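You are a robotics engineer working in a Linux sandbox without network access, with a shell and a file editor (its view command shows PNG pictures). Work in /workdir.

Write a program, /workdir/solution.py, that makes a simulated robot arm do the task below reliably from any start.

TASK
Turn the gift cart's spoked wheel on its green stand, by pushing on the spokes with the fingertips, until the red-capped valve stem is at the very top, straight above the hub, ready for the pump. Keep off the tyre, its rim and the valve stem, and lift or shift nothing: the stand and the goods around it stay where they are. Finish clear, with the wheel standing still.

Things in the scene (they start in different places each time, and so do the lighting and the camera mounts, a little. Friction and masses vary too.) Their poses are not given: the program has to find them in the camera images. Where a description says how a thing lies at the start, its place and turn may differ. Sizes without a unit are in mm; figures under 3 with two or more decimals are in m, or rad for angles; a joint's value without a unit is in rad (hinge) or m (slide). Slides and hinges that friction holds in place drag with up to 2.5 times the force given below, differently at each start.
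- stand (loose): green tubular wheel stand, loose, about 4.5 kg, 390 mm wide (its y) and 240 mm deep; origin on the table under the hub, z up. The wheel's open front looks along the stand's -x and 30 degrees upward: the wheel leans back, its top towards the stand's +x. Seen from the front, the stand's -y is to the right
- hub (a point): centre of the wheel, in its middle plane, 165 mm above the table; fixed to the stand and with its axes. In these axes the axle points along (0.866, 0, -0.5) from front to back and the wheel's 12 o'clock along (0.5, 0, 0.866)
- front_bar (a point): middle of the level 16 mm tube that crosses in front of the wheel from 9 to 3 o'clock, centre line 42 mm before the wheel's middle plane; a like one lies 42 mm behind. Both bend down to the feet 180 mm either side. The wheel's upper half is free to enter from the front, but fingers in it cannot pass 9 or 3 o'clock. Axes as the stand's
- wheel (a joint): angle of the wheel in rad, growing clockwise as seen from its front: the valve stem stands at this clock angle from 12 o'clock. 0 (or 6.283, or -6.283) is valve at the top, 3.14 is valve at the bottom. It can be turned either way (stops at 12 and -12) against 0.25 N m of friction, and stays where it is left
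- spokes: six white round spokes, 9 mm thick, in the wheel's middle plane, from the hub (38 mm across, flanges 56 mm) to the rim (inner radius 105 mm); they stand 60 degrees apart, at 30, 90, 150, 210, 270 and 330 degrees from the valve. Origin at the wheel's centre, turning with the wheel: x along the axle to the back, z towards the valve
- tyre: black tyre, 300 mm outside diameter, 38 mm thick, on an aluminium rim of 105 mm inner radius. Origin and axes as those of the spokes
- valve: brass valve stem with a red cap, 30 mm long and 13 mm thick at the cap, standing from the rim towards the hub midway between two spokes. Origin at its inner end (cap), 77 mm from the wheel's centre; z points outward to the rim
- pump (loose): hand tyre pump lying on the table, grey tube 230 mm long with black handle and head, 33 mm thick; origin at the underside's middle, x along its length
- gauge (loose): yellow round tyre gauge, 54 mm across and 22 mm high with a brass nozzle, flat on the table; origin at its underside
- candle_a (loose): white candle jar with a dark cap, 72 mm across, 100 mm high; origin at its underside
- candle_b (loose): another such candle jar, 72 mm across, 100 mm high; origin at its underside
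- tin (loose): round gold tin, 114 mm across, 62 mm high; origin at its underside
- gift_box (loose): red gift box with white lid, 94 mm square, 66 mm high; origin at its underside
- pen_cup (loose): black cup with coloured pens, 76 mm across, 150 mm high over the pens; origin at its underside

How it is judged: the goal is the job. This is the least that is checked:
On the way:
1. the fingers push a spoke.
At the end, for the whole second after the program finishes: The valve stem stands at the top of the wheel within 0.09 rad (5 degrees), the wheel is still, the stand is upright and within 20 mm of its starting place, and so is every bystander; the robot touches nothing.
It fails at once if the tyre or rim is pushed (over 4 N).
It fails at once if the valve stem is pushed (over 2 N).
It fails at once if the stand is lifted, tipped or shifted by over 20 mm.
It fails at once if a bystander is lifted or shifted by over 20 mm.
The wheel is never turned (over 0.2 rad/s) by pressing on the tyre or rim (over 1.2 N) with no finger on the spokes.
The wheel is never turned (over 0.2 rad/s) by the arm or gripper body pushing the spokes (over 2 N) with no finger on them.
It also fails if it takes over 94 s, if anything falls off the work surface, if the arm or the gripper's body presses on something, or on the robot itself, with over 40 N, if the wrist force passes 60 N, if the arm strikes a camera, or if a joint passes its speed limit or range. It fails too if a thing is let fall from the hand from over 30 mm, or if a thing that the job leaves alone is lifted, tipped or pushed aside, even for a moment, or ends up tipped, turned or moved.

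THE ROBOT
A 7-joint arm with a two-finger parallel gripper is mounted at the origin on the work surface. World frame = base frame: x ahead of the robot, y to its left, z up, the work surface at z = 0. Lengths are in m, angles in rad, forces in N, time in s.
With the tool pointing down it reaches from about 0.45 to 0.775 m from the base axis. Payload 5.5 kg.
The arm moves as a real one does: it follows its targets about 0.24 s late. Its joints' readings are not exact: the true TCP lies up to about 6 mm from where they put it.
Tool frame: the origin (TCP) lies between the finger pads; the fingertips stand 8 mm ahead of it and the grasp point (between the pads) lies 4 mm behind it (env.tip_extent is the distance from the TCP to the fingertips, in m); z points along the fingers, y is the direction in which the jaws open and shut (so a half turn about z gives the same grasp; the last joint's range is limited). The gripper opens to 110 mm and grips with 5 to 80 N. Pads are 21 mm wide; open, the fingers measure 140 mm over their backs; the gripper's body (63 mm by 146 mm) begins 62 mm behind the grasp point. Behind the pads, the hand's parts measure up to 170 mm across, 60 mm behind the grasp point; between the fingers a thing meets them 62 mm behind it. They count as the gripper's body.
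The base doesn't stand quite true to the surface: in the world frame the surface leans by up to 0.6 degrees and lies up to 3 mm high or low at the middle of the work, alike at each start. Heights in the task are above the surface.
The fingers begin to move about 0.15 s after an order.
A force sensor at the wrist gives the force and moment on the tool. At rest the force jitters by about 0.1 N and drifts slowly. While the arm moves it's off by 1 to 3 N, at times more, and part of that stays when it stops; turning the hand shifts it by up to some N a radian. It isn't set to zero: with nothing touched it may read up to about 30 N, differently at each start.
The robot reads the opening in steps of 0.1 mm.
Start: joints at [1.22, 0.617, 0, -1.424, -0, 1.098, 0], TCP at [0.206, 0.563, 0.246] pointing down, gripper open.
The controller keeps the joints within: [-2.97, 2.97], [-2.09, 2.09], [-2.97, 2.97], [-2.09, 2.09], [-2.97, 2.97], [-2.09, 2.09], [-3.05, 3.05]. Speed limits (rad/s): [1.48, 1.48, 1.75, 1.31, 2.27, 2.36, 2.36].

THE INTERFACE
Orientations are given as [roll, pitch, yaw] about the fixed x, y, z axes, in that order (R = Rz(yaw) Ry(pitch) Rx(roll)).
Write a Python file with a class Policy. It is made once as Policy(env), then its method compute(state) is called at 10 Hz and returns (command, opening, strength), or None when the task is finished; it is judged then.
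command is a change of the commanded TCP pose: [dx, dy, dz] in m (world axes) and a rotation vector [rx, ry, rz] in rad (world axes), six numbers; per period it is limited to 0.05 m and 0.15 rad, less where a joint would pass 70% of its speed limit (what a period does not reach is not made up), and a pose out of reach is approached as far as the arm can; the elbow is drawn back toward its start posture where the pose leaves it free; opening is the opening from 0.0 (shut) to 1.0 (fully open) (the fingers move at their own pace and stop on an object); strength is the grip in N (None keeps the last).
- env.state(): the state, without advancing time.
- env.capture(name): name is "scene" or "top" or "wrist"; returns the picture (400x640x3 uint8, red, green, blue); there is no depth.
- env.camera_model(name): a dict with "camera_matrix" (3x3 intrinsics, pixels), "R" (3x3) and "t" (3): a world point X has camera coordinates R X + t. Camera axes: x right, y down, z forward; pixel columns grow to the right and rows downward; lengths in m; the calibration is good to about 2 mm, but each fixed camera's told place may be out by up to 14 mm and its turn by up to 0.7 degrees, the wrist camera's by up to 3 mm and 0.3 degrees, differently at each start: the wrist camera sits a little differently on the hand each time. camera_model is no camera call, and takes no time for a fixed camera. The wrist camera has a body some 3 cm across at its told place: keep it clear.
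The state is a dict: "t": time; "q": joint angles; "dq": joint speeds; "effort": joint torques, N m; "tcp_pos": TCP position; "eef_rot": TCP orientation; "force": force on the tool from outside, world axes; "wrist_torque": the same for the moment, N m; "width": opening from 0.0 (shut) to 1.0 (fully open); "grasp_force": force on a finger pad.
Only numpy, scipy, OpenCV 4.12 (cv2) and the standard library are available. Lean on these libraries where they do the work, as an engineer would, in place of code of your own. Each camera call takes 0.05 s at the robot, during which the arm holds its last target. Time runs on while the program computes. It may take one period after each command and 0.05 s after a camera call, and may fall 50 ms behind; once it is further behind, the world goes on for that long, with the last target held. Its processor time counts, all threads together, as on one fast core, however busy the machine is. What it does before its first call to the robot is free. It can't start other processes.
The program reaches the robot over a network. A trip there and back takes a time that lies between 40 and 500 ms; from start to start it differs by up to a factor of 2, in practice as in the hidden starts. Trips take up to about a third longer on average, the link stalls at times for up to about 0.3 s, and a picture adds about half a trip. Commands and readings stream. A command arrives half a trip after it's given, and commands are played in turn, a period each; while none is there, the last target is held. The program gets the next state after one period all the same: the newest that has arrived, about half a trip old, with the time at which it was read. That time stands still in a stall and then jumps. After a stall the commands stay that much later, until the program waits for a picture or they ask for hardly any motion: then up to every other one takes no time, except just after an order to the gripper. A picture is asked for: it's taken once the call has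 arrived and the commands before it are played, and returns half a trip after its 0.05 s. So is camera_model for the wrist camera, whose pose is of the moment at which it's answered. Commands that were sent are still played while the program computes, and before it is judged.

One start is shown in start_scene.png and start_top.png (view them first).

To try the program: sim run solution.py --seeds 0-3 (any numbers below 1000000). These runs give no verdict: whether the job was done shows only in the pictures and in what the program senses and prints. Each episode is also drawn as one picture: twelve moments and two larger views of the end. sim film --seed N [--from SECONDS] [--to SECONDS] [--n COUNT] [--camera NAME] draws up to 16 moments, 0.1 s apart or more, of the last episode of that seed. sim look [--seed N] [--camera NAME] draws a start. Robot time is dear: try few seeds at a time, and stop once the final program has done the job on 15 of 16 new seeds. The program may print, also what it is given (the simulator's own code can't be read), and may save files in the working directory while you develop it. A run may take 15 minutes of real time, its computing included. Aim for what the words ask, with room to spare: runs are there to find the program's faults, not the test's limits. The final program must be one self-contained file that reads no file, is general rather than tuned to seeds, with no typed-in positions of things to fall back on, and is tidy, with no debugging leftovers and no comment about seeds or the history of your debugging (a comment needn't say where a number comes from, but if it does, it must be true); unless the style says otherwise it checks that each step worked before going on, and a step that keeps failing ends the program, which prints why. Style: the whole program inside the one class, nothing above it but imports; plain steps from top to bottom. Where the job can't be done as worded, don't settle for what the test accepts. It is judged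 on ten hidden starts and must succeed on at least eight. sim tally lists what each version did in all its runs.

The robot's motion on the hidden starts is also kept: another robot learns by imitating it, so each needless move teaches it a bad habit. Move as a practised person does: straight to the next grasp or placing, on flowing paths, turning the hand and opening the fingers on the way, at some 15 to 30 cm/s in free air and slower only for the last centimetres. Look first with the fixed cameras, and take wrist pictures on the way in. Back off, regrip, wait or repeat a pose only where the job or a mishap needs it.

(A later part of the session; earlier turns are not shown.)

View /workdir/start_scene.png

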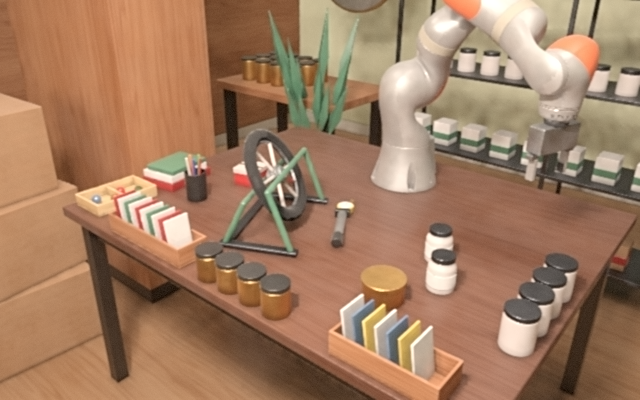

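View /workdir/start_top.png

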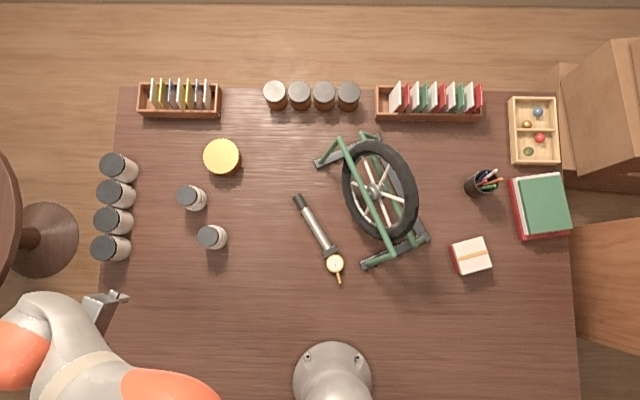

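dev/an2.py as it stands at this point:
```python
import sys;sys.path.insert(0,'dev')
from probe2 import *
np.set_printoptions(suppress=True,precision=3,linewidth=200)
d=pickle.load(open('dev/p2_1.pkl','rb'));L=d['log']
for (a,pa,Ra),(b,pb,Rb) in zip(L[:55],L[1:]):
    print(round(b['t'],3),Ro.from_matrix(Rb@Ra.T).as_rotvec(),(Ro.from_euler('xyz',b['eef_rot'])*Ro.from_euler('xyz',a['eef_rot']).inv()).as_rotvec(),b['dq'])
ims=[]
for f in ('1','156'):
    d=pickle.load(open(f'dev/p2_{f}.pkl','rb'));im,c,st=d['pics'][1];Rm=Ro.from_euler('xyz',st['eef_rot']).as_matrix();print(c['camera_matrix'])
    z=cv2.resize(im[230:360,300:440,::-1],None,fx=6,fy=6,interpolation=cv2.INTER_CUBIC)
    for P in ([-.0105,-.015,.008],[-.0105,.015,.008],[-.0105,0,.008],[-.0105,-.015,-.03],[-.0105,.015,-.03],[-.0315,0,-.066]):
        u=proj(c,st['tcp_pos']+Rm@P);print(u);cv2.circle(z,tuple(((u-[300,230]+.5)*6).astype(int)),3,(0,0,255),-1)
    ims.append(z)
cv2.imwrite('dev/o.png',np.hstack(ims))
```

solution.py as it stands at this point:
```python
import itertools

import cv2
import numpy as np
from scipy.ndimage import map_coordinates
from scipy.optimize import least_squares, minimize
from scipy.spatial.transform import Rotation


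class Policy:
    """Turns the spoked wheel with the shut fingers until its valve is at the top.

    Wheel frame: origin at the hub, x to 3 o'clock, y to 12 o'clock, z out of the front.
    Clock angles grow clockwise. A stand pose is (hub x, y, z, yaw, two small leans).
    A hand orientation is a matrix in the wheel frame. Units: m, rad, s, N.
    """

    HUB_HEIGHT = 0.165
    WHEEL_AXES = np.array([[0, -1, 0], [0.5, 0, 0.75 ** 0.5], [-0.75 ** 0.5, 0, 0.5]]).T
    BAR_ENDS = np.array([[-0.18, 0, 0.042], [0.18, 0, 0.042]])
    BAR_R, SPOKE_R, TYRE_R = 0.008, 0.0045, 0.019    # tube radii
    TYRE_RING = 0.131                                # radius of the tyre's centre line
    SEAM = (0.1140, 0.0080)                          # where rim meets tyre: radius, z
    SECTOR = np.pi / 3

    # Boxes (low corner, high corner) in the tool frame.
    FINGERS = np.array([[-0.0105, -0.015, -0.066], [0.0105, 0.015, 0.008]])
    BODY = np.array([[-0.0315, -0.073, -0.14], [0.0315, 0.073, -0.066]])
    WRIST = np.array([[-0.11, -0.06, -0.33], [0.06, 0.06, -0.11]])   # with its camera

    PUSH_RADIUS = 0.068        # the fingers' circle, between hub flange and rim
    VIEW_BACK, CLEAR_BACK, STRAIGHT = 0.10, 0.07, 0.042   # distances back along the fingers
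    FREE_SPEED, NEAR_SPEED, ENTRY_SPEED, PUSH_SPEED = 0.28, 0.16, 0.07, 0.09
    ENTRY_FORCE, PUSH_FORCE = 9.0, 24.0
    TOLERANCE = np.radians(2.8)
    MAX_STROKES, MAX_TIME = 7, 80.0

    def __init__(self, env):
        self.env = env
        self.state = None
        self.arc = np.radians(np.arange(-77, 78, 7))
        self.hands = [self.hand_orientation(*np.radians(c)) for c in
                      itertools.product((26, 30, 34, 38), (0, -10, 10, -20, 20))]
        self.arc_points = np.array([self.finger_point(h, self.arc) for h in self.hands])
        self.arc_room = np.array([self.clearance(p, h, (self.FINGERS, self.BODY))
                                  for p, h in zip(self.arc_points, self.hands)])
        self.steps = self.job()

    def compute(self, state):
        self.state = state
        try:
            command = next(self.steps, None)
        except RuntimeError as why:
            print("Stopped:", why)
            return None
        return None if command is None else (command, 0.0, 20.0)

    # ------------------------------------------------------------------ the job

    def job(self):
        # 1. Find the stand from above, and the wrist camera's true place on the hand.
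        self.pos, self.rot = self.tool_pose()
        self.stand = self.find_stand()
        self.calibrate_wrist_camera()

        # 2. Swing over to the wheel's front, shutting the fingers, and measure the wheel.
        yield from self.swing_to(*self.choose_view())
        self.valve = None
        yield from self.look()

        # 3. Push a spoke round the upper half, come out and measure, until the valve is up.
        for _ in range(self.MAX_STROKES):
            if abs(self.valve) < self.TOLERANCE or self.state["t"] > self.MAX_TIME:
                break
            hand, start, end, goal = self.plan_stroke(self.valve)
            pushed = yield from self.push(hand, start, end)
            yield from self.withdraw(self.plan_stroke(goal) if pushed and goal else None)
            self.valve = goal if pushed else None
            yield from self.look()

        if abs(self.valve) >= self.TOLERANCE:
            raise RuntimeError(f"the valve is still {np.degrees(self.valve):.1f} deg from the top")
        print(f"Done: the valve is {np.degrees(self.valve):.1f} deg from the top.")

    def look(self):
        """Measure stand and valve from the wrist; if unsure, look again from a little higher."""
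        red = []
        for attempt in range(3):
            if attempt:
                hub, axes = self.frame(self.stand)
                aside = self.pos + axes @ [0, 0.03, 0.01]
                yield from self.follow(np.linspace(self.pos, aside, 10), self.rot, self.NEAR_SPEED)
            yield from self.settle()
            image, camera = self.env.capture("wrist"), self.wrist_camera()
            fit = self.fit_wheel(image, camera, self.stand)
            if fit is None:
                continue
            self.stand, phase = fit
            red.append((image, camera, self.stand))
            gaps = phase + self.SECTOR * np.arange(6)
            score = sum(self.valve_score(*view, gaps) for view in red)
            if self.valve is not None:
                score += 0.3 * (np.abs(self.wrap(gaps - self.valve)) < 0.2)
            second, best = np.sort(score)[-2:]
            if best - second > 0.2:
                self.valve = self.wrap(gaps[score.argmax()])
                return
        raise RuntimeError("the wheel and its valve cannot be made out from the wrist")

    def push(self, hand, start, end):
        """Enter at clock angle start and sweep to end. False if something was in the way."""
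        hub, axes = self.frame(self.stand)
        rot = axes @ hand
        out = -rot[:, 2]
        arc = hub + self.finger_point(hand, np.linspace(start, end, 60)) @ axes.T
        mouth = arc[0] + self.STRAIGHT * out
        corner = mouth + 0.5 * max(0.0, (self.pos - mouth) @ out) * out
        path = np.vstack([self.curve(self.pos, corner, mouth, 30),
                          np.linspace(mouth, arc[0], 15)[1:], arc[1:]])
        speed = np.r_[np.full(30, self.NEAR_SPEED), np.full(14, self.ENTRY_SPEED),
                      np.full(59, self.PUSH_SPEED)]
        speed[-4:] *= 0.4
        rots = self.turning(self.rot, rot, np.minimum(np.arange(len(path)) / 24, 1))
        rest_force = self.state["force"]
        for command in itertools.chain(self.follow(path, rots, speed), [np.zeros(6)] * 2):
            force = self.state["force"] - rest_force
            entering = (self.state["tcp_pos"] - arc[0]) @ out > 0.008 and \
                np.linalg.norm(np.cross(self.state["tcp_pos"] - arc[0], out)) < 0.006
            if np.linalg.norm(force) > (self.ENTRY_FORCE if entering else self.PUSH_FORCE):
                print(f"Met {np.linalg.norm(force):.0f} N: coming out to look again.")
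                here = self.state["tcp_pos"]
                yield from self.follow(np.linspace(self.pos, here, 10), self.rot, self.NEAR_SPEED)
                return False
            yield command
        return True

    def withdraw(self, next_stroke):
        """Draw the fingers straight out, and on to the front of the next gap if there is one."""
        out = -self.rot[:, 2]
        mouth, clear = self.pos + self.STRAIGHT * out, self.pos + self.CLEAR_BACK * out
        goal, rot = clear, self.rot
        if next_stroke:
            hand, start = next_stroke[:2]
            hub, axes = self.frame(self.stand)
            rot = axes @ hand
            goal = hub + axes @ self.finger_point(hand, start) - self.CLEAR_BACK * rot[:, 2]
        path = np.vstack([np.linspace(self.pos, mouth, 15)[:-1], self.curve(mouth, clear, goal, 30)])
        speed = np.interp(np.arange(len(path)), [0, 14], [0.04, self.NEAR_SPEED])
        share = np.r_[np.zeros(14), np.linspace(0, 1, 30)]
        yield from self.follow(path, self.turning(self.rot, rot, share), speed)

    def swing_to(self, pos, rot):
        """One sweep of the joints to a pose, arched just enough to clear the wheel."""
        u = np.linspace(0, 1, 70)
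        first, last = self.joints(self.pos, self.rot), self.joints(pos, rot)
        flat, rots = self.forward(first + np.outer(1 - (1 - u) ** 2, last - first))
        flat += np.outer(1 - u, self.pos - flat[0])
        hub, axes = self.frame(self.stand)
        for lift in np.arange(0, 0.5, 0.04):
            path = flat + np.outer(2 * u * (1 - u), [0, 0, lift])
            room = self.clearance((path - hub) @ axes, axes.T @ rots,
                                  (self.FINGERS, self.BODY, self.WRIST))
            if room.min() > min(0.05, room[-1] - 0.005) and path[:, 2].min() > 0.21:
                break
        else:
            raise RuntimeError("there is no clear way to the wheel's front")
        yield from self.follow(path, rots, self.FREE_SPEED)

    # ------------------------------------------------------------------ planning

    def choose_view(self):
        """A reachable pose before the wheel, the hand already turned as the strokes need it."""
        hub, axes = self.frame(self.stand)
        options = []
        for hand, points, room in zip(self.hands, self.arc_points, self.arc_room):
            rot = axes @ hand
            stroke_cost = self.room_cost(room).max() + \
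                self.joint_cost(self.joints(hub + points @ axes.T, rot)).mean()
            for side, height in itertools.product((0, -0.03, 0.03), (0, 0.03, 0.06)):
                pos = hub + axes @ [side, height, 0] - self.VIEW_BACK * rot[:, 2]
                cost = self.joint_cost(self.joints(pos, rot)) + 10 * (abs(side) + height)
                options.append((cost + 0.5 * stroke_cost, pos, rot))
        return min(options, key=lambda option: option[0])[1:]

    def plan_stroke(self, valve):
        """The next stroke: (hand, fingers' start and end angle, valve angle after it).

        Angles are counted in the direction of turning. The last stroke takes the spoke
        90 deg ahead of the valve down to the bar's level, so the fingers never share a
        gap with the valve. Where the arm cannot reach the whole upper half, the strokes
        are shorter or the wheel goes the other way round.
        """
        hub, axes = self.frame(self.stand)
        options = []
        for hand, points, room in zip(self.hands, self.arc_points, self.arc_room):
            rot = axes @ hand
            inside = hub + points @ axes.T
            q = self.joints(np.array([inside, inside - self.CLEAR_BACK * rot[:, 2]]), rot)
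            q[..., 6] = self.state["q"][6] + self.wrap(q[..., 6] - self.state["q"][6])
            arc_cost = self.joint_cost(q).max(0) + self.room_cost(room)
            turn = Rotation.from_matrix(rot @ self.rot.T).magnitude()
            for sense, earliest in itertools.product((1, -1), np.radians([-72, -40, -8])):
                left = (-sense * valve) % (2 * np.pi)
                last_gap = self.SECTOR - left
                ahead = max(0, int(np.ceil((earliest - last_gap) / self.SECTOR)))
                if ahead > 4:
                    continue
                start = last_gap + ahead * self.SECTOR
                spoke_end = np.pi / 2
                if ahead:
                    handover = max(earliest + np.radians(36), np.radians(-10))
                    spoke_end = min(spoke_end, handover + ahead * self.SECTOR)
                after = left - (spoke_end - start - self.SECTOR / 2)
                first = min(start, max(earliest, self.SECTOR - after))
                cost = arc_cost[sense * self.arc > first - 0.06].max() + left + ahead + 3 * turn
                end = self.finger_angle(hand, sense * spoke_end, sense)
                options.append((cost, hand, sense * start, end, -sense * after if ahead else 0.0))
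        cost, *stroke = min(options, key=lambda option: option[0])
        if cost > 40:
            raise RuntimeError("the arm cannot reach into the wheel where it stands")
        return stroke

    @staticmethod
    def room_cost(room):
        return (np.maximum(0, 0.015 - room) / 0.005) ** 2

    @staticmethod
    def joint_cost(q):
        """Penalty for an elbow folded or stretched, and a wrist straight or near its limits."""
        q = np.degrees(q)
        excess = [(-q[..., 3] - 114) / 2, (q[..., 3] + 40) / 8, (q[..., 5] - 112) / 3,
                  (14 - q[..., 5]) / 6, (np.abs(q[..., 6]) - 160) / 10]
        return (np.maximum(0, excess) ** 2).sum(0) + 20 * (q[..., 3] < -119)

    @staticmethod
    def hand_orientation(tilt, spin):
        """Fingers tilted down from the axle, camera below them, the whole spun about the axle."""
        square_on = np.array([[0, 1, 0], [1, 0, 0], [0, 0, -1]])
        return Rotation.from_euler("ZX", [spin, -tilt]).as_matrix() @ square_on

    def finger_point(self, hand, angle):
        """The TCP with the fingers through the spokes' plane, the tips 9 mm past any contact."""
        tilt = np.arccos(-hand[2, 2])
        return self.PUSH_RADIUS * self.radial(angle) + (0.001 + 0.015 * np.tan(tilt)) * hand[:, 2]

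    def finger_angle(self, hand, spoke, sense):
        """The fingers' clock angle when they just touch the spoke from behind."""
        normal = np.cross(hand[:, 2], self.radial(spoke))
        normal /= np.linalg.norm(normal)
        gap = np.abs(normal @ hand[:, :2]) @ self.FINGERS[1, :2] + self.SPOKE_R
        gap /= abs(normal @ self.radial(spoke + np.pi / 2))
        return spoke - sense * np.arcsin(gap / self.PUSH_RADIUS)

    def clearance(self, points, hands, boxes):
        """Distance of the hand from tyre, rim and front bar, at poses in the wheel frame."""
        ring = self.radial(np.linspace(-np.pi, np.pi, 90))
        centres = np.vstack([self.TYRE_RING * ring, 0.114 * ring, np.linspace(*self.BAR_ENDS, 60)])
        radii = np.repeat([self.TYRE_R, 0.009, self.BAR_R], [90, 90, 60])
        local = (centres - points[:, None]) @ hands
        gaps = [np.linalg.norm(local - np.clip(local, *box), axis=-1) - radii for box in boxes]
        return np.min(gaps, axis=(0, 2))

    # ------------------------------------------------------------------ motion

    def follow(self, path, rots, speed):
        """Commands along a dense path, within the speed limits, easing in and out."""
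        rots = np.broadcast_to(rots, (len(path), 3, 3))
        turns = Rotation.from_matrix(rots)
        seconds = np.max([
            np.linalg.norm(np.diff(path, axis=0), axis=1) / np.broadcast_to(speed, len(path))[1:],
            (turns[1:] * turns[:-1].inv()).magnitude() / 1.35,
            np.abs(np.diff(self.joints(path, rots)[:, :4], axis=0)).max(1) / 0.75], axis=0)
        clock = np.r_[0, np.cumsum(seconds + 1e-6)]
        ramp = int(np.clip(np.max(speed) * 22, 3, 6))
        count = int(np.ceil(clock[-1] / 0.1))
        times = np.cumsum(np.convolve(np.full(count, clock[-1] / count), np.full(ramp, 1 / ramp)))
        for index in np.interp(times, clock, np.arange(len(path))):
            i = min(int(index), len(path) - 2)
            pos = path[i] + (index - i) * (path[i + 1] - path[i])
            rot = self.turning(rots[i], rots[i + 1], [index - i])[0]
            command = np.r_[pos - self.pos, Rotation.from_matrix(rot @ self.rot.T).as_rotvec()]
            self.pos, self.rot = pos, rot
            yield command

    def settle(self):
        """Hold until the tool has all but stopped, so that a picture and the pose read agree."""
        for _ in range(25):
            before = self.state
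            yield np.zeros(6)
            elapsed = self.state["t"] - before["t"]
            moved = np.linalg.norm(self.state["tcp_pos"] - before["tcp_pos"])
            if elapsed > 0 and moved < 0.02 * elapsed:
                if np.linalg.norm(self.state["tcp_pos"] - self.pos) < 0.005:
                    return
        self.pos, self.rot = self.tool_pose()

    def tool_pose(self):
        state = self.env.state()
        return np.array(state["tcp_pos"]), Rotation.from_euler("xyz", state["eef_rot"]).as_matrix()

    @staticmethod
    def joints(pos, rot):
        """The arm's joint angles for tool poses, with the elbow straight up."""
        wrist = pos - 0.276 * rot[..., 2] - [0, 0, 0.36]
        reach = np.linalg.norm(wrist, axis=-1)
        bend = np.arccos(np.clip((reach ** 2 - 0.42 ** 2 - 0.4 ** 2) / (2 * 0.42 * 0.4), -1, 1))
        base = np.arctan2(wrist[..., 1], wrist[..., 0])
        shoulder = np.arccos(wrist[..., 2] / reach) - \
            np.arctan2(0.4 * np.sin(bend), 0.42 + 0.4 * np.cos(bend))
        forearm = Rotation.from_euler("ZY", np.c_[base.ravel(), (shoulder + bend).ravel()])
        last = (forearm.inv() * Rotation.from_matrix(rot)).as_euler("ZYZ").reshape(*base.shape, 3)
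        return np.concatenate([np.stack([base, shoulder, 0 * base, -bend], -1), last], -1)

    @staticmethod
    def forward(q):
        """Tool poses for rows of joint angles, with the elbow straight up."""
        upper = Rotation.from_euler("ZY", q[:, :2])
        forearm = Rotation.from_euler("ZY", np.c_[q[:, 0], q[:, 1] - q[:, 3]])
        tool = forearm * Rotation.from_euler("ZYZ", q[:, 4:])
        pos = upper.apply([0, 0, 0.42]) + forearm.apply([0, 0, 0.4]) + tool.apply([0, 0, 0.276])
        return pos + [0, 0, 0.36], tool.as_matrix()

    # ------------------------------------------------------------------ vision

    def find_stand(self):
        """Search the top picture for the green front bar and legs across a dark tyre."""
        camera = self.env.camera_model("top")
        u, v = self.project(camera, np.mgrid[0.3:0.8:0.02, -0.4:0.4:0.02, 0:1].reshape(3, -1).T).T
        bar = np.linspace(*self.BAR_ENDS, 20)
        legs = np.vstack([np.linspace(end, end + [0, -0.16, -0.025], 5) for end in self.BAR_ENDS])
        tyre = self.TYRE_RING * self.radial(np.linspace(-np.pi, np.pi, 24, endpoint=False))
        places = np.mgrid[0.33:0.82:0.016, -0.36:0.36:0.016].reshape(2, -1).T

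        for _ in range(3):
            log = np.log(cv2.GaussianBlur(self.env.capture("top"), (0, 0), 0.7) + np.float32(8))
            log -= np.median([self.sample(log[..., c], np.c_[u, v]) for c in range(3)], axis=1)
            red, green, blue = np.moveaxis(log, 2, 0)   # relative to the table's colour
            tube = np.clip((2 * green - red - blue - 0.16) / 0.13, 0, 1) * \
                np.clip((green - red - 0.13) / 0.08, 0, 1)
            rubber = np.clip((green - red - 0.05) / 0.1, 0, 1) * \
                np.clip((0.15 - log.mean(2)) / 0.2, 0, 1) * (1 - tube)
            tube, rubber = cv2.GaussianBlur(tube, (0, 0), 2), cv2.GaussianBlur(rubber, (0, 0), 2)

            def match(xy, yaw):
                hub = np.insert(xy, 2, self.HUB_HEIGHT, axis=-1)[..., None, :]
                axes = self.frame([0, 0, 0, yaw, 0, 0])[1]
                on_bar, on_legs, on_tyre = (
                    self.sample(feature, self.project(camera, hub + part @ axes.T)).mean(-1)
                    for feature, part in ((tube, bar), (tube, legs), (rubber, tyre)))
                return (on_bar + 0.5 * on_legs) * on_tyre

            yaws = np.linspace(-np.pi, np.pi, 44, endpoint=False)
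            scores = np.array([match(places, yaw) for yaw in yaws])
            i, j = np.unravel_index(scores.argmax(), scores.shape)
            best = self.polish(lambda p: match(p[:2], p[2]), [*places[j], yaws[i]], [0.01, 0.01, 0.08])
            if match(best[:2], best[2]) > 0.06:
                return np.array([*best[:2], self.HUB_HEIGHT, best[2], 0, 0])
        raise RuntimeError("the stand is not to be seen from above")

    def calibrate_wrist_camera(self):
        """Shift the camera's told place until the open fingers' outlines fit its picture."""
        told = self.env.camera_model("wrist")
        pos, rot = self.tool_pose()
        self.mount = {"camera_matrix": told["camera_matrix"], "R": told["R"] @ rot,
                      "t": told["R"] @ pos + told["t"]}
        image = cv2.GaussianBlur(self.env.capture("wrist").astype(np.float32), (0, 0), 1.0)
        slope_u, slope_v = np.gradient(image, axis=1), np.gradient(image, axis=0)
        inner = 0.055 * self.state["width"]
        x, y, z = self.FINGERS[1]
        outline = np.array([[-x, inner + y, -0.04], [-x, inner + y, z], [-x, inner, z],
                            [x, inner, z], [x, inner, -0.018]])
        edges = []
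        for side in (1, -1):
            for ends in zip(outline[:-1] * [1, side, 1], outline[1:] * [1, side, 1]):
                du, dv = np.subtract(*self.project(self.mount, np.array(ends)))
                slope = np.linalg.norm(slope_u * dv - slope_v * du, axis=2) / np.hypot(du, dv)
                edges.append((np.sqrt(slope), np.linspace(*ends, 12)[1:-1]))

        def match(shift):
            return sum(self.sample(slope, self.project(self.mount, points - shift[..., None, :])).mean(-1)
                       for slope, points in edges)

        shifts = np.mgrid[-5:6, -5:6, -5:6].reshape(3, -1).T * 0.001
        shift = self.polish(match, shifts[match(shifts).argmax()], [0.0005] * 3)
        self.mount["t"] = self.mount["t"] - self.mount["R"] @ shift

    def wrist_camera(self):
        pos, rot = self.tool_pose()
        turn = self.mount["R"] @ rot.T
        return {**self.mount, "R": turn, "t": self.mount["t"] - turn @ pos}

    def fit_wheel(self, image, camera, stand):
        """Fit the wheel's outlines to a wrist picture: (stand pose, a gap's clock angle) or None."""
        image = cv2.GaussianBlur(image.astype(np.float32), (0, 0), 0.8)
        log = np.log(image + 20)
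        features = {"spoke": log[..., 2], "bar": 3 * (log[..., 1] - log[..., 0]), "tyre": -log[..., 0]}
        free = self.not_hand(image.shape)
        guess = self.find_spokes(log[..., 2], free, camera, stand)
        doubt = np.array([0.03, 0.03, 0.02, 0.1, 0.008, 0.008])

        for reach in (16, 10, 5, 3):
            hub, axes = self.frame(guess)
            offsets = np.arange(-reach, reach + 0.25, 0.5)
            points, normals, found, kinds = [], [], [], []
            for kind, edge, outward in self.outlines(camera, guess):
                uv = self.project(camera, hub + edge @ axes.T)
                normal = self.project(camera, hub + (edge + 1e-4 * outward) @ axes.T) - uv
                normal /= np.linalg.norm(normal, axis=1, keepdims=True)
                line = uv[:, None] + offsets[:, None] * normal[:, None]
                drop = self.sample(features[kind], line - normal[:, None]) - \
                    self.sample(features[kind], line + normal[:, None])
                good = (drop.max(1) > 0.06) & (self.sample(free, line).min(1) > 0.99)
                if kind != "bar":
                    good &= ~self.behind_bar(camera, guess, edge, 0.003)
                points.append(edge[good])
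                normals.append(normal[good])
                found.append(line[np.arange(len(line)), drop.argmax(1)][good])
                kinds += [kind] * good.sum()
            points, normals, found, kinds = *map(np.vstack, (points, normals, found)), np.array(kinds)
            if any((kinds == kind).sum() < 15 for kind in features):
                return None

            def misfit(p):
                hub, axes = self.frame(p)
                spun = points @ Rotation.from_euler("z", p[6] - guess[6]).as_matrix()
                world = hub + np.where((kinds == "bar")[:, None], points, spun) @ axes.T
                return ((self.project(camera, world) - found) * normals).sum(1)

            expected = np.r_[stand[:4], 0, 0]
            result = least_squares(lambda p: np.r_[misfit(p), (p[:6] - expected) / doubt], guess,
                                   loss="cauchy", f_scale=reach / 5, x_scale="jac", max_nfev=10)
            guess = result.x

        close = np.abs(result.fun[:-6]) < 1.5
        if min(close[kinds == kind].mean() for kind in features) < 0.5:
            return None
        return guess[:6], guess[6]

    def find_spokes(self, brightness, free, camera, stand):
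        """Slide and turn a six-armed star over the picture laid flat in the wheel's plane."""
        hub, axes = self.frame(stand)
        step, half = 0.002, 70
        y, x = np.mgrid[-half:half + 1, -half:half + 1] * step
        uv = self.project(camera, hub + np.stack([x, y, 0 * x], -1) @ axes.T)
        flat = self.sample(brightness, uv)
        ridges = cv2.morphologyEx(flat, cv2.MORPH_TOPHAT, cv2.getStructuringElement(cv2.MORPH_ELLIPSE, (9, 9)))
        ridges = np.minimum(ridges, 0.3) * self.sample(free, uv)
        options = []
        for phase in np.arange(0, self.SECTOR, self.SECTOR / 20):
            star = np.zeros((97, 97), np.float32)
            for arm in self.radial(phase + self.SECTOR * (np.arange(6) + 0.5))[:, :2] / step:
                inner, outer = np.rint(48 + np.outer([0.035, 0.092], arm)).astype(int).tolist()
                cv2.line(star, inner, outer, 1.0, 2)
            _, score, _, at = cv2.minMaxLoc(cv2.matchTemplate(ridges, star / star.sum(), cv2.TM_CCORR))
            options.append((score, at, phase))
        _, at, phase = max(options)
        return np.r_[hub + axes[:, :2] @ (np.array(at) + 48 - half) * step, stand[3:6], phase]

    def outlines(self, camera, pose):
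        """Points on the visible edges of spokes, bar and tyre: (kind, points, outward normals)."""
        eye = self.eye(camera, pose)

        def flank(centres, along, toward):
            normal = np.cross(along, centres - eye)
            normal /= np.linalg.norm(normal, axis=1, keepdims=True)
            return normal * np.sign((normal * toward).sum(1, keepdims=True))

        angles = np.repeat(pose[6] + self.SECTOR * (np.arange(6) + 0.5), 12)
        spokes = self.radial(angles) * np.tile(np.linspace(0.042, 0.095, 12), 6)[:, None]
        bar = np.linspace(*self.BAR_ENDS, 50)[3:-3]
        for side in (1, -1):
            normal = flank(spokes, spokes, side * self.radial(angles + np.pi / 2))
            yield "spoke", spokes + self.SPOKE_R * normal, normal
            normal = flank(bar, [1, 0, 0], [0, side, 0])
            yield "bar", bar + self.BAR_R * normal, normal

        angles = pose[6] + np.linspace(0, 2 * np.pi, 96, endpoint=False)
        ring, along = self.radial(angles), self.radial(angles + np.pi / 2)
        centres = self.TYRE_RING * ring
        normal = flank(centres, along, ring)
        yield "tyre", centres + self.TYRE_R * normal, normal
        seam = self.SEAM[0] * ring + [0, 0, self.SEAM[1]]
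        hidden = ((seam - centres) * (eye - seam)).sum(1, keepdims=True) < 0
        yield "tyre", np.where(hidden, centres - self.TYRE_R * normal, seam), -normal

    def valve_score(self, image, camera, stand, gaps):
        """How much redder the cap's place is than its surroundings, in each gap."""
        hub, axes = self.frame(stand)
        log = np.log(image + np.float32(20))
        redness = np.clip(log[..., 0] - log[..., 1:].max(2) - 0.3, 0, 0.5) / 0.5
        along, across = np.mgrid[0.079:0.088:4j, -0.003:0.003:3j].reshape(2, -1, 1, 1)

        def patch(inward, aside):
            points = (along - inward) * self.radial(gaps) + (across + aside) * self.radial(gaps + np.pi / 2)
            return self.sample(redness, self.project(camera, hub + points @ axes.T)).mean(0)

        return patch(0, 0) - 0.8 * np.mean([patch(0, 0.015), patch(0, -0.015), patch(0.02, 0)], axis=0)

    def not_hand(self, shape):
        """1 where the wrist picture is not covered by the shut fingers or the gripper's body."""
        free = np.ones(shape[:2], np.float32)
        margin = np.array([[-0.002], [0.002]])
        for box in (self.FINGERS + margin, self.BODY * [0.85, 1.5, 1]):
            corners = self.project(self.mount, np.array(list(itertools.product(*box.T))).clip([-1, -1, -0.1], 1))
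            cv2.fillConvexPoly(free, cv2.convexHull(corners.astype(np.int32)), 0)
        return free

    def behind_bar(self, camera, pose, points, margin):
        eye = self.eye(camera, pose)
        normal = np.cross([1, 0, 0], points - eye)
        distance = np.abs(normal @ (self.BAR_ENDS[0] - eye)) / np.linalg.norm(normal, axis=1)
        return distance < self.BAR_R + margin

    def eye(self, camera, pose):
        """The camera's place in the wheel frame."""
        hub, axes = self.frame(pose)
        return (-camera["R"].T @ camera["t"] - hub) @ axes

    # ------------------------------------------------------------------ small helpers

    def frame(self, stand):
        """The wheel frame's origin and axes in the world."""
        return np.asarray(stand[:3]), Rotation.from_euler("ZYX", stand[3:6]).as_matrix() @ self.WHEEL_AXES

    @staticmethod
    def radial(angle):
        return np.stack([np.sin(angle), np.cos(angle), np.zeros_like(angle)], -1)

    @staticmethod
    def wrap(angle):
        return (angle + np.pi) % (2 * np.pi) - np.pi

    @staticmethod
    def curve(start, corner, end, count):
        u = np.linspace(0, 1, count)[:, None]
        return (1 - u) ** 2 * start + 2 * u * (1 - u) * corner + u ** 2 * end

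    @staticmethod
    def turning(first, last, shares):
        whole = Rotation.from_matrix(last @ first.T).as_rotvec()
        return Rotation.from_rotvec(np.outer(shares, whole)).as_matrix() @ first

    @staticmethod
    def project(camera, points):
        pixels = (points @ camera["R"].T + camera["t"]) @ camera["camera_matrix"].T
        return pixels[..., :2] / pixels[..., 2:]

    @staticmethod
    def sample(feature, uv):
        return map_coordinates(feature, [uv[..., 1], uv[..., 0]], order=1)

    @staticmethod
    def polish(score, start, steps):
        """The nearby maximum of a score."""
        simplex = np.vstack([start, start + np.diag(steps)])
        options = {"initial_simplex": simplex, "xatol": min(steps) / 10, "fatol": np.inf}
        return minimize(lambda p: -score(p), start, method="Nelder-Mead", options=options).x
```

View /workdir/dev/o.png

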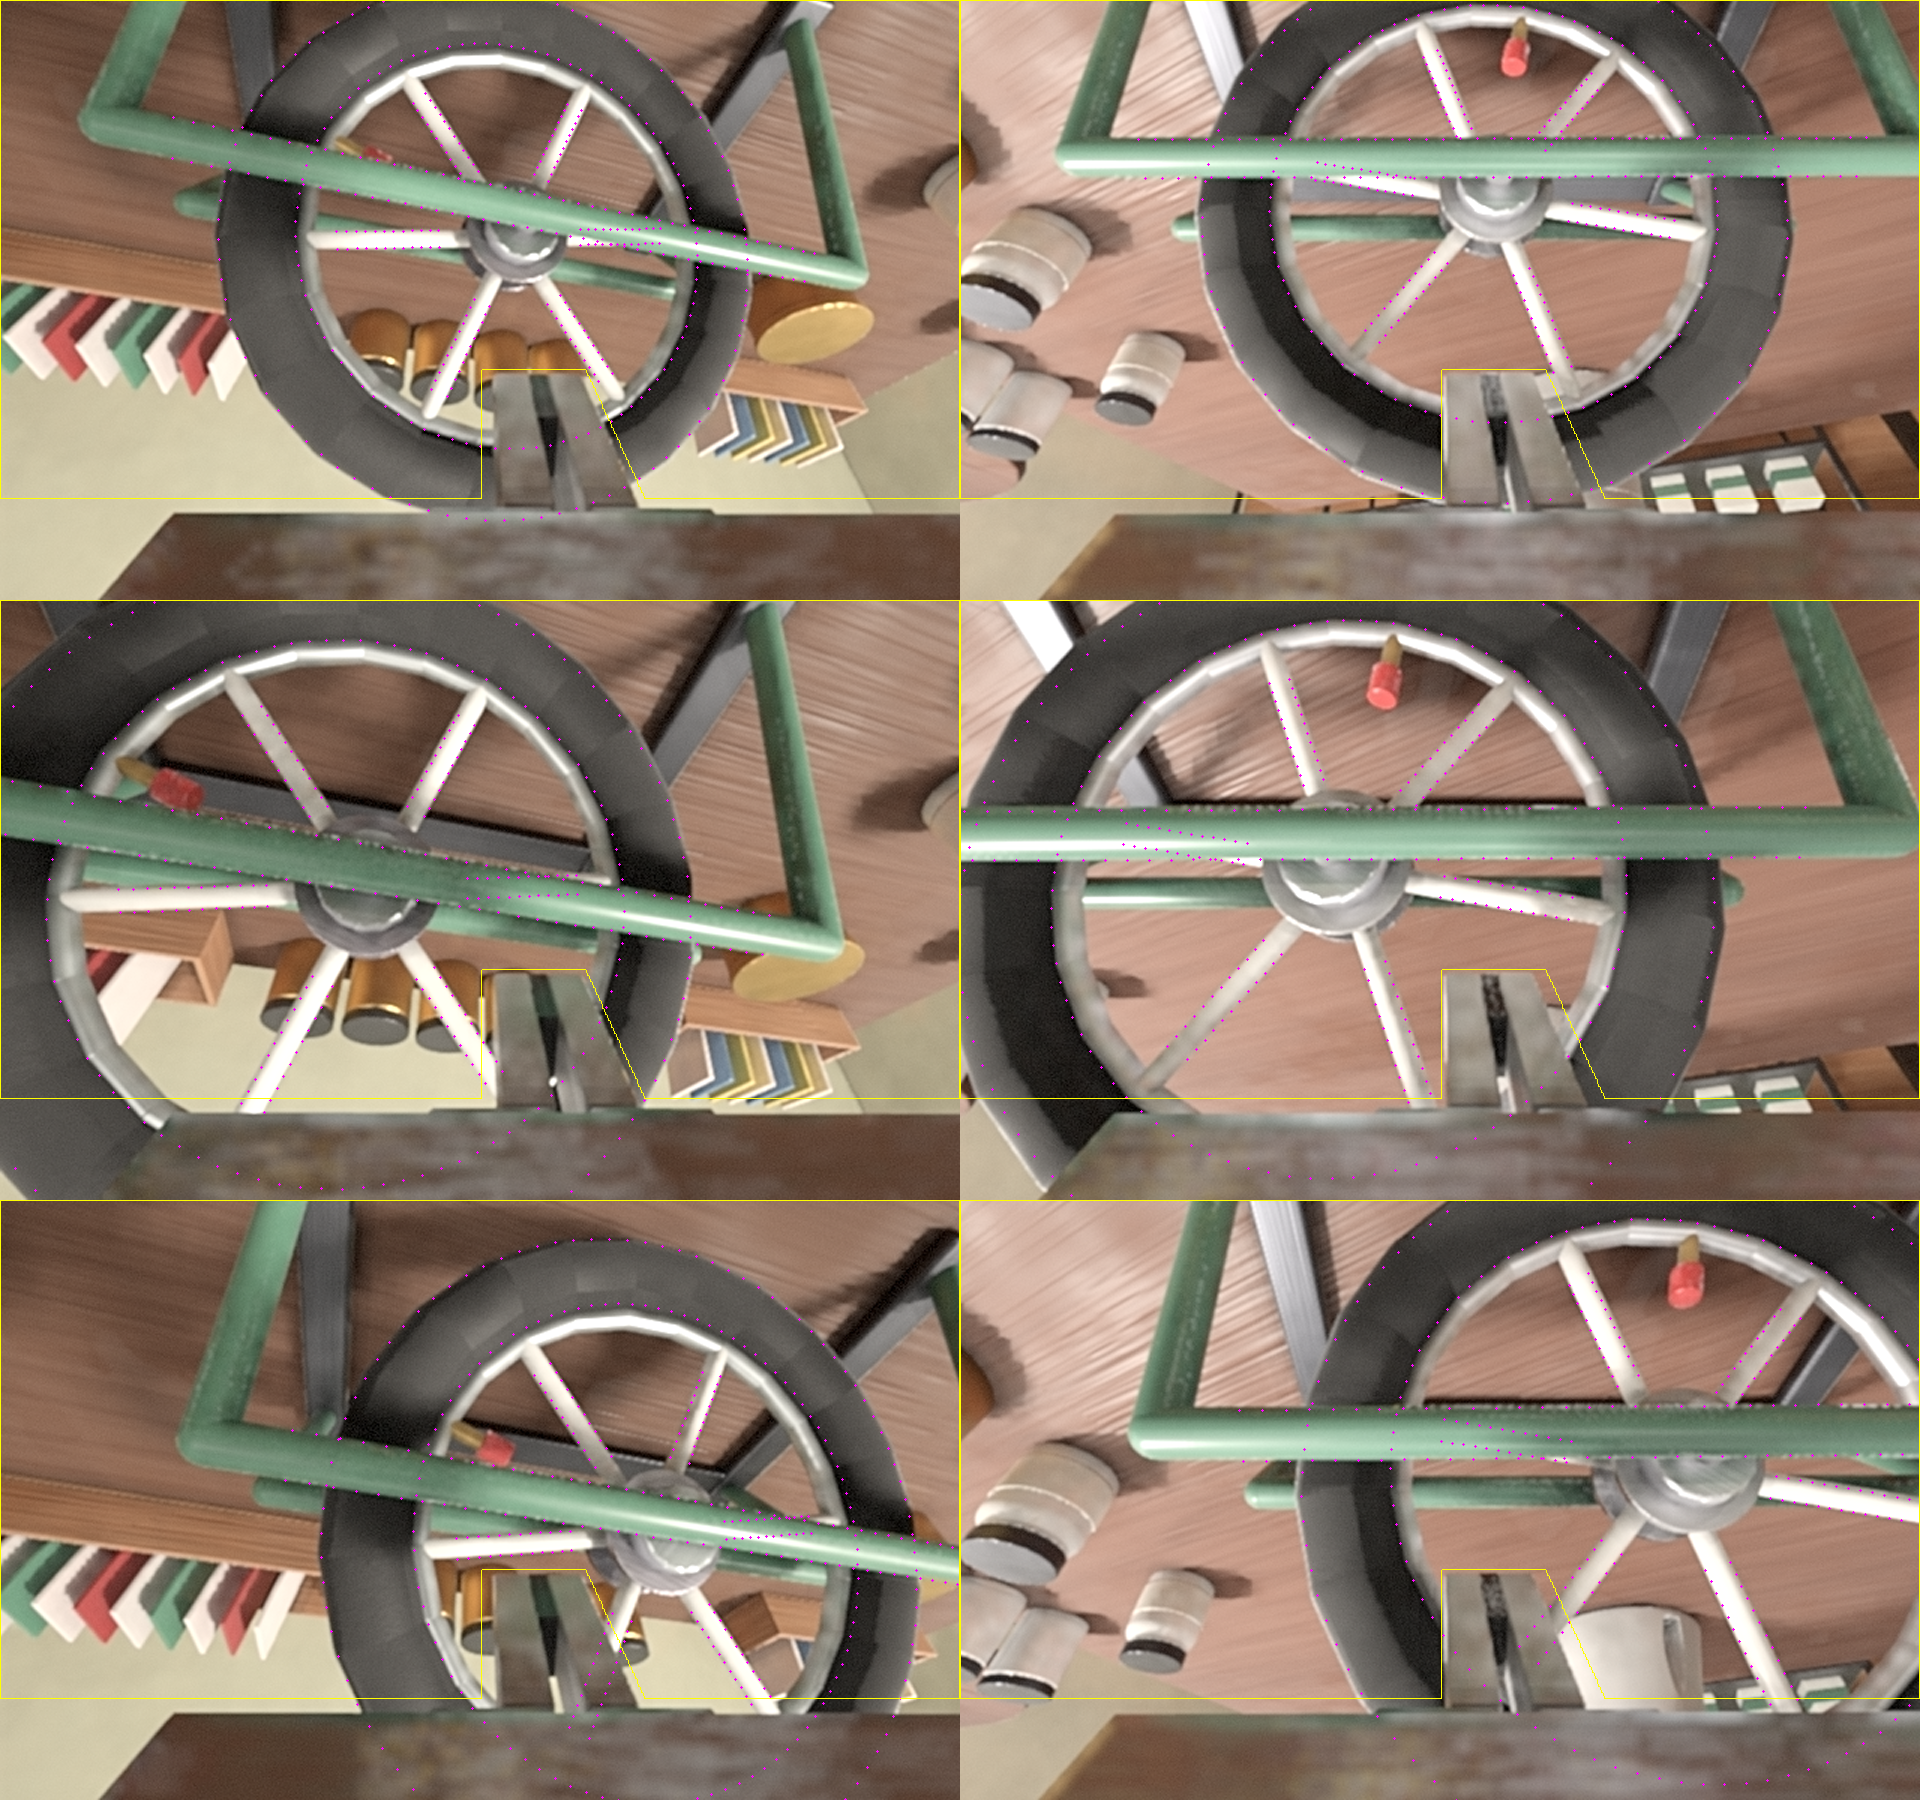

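```bash
cd /workdir; python3 - <<'E'
s=open('solution.py').read()
s=s.replace('''        features = {"spoke": log[..., 2], "bar": 3 * (log[..., 1] - log[..., 0]), "tyre": -log[..., 0]}
''','''        features = {"spoke": image[..., 2], "bar": 3 * (image[..., 1] - image[..., 0]), "tyre": -image[..., 0]}
''').replace("drop.max(1) > 0.06","drop.max(1) > 6")
s=s.replace('''        angles = pose[6] + np.linspace(0, 2 * np.pi, 96, endpoint=False)
        ring, along = self.radial(angles), self.radial(angles + np.pi / 2)
        centres = self.TYRE_RING * ring
        normal = flank(centres, along, ring)
''','''        angles = np.repeat(pose[6] + np.radians(np.arange(7.5, 360, 15)), 4)   # 24 straight pieces
        ring, along = self.radial(angles), self.radial(angles + np.pi / 2)
        offset = along * np.tile([-0.011, -0.004, 0.004, 0.011], 24)[:, None]
        centres = self.TYRE_RING * ring + offset
        normal = flank(centres, along, ring)
''').replace("seam = self.SEAM[0] * ring + [0, 0, self.SEAM[1]]","seam = self.SEAM[0] * ring + offset + [0, 0, self.SEAM[1]]")
s=s.replace("TYRE_RING = 0.131 ","TYRE_RING = 0.130 ").replace("SEAM = (0.1140, 0.0080)","SEAM = (0.1120, 0.0070)")
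s=s.replace("        return map_coordinates(feature, [uv[..., 1], uv[..., 0]], order=1)","""        grid = uv.reshape(-1, uv.shape[-2], 2).astype(np.float32)
        return cv2.remap(feature, grid, None, cv2.INTER_LINEAR).reshape(uv.shape[:-1])""").replace("from scipy.ndimage import map_coordinates\n","")
s=s.replace("        redness = np.clip(log[..., 0] - log[..., 1:].max(2) - 0.3, 0, 0.5) / 0.5","""        red, green, blue = np.moveaxis(log, 2, 0)
        redness = np.clip((red - green - np.abs(green - blue) - 0.2) / 0.4, 0, 1)""")
open('solution.py','w').write(s)
E
cat > dev/geo.py <<'E'
import sys;sys.path[:0]=['.','dev']
import numpy as np,cv2,pickle,glob,time
import solution
from solution import Policy,Rotation
from scipy.optimize import least_squares
np.set_printoptions(suppress=True,precision=4,linewidth=200)
P=Policy(None);V=[]
for f in ('1','156'):
    d=pickle.load(open(f'dev/p2_{f}.pkl','rb'));x,y,yaw=d['pose']
    for im,c,st in d['pics']:
        R=Rotation.from_euler('xyz',st['eef_rot']).as_matrix();P.mount={**c,'R':c['R']@R,'t':c['R']@st['tcp_pos']+c['t']}
        t=time.time();r=P.fit_wheel(im,c,np.array([x,y,.165,yaw,0,0]));pose=np.r_[r[0],r[1]];print(pose,time.time()-t)
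        I=cv2.GaussianBlur(im.astype(np.float32),(0,0),.8);F={"spoke": I[..., 2], "bar": 3 * (I[..., 1] - I[..., 0]), "tyre": -I[..., 0]}
        hub,ax=P.frame(pose);free=P.not_hand(im.shape);M=[];off=np.arange(-4,4.1,.25)
        for k,e,o in P.outlines(c,pose):
            uv=P.project(c,hub+e@ax.T);n=P.project(c,hub+(e+1e-4*o)@ax.T)-uv;n/=np.linalg.norm(n,axis=1,keepdims=True)
            L=uv[:,None]+off[:,None]*n[:,None];dr=P.sample(F[k],L-n[:,None])-P.sample(F[k],L+n[:,None])
            g=(dr.max(1)>10)&(P.sample(free,L).min(1)>.99)
            if k!='bar': g&=~P.behind_bar(c,pose,e,.003)
            M.append((g,n,L[np.arange(len(L)),dr.argmax(1)]))
        V.append((c,pose,M))
def res(p,split=False):
    P.TYRE_RING,P.TYRE_R,a,b,bz,P.BAR_R,P.SPOKE_R,k1,fs=p[:9];P.SEAM=(a,b);P.BAR_ENDS=np.array([[-.18,0,bz],[.18,0,bz]]);out=[]
    for i,(c,_,M) in enumerate(V):
        pose=p[9+7*i:16+7*i];hub,ax=P.frame(pose);c0=c['camera_matrix'][:2,2]
        for (k,e,o),(g,n,f) in zip(P.outlines(c,pose),M):
            u=P.project(c,hub+e@ax.T)-c0;u=u*(1+fs)*(1+k1*(u**2).sum(1,keepdims=True)/305**2)+c0
            out.append(((u-f)*n).sum(1)[g])
    if split: return out
    return np.concatenate(out+[[(p[0]+p[1]-.1489)*1e5,fs*fw]])
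for fw in (1e4,10):
  p0=np.r_[.130,.019,.112,.007,.042,.008,.0045,0,0,np.concatenate([v[1] for v in V])]
  r=least_squares(res,p0,loss='cauchy',f_scale=.6,x_scale='jac');print(r.x[:9],r.cost);print(r.x[9:].reshape(-1,7))
  print(np.array([np.median(abs(o)) for o in res(r.x,True)]).reshape(6,-1).round(2))
E
python3 dev/geo.py
```

```text
[ 0.5761  0.0157  0.1634  0.0254 -0.0051 -0.0066  0.852 ] 0.4569723606109619
[ 0.5802  0.016   0.1605  0.0582 -0.025   0.0322  0.84  ] 0.39394187927246094
[ 0.5753  0.0152  0.1641  0.0253 -0.0072 -0.005   0.8489] 0.2850792407989502
[ 0.5592 -0.0585  0.1612  2.7312 -0.0067 -0.0041  0.1768] 0.39788222312927246
[ 0.5594 -0.0584  0.1621  2.7395 -0.0048  0.0081  0.1699] 0.3607051372528076
[ 0.5593 -0.0596  0.162   2.7237 -0.0084 -0.0148  0.1837] 0.34271240234375
[ 0.1425  0.0136  0.1181  0.0022  0.0447  0.0082  0.005   0.0265 -0.    ] 263.4859751282993
[[ 0.5843  0.0193  0.1539  0.0305 -0.0027  0.004   0.8492]
 [ 0.5871  0.0157  0.1543  0.0643 -0.013   0.0362  0.8422]
 [ 0.5832  0.0217  0.1571  0.0235  0.0008 -0.0055  0.8475]
 [ 0.5526 -0.0572  0.152   2.7259  0.0097 -0.0074  0.175 ]
 [ 0.5547 -0.0545  0.156   2.7373  0.0092  0.0004  0.1771]
 [ 0.5514 -0.0611  0.1549  2.7101  0.012  -0.0223  0.1731]]
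[[0.32 0.38 0.18 0.24 0.31 0.53]
 [0.4  0.69 0.31 0.36 0.7  0.98]
 [0.58 0.68 0.33 0.86 0.4  0.69]
 [0.22 0.33 0.38 0.3  0.55 0.32]
 [0.24 0.4  0.51 0.53 0.33 0.56]
 [0.21 0.52 0.41 0.53 0.51 0.6 ]]
[ 0.143   0.0136  0.1185  0.0022  0.0447  0.0082  0.005   0.0254 -0.017 ] 263.15486422039925
[[ 0.5815  0.0186  0.156   0.0328 -0.0001  0.0057  0.8487]
 [ 0.5849  0.0149  0.1562  0.0657 -0.012   0.037   0.8417]
 [ 0.5807  0.0213  0.159   0.0256  0.0025 -0.0035  0.8468]
 [ 0.5551 -0.0584  0.1541  2.7258  0.013  -0.0075  0.1749]
 [ 0.5567 -0.0552  0.1577  2.737   0.0118 -0.0003  0.1775]
 [ 0.5532 -0.0622  0.1567  2.7101  0.0149 -0.0215  0.1723]]
[[0.34 0.39 0.18 0.24 0.26 0.54]
 [0.4  0.69 0.33 0.34 0.69 1.02]
 [0.58 0.69 0.31 0.81 0.45 0.71]
 [0.21 0.32 0.37 0.31 0.55 0.34]
 [0.24 0.4  0.52 0.52 0.32 0.52]
 [0.22 0.52 0.44 0.53 0.48 0.55]]
```

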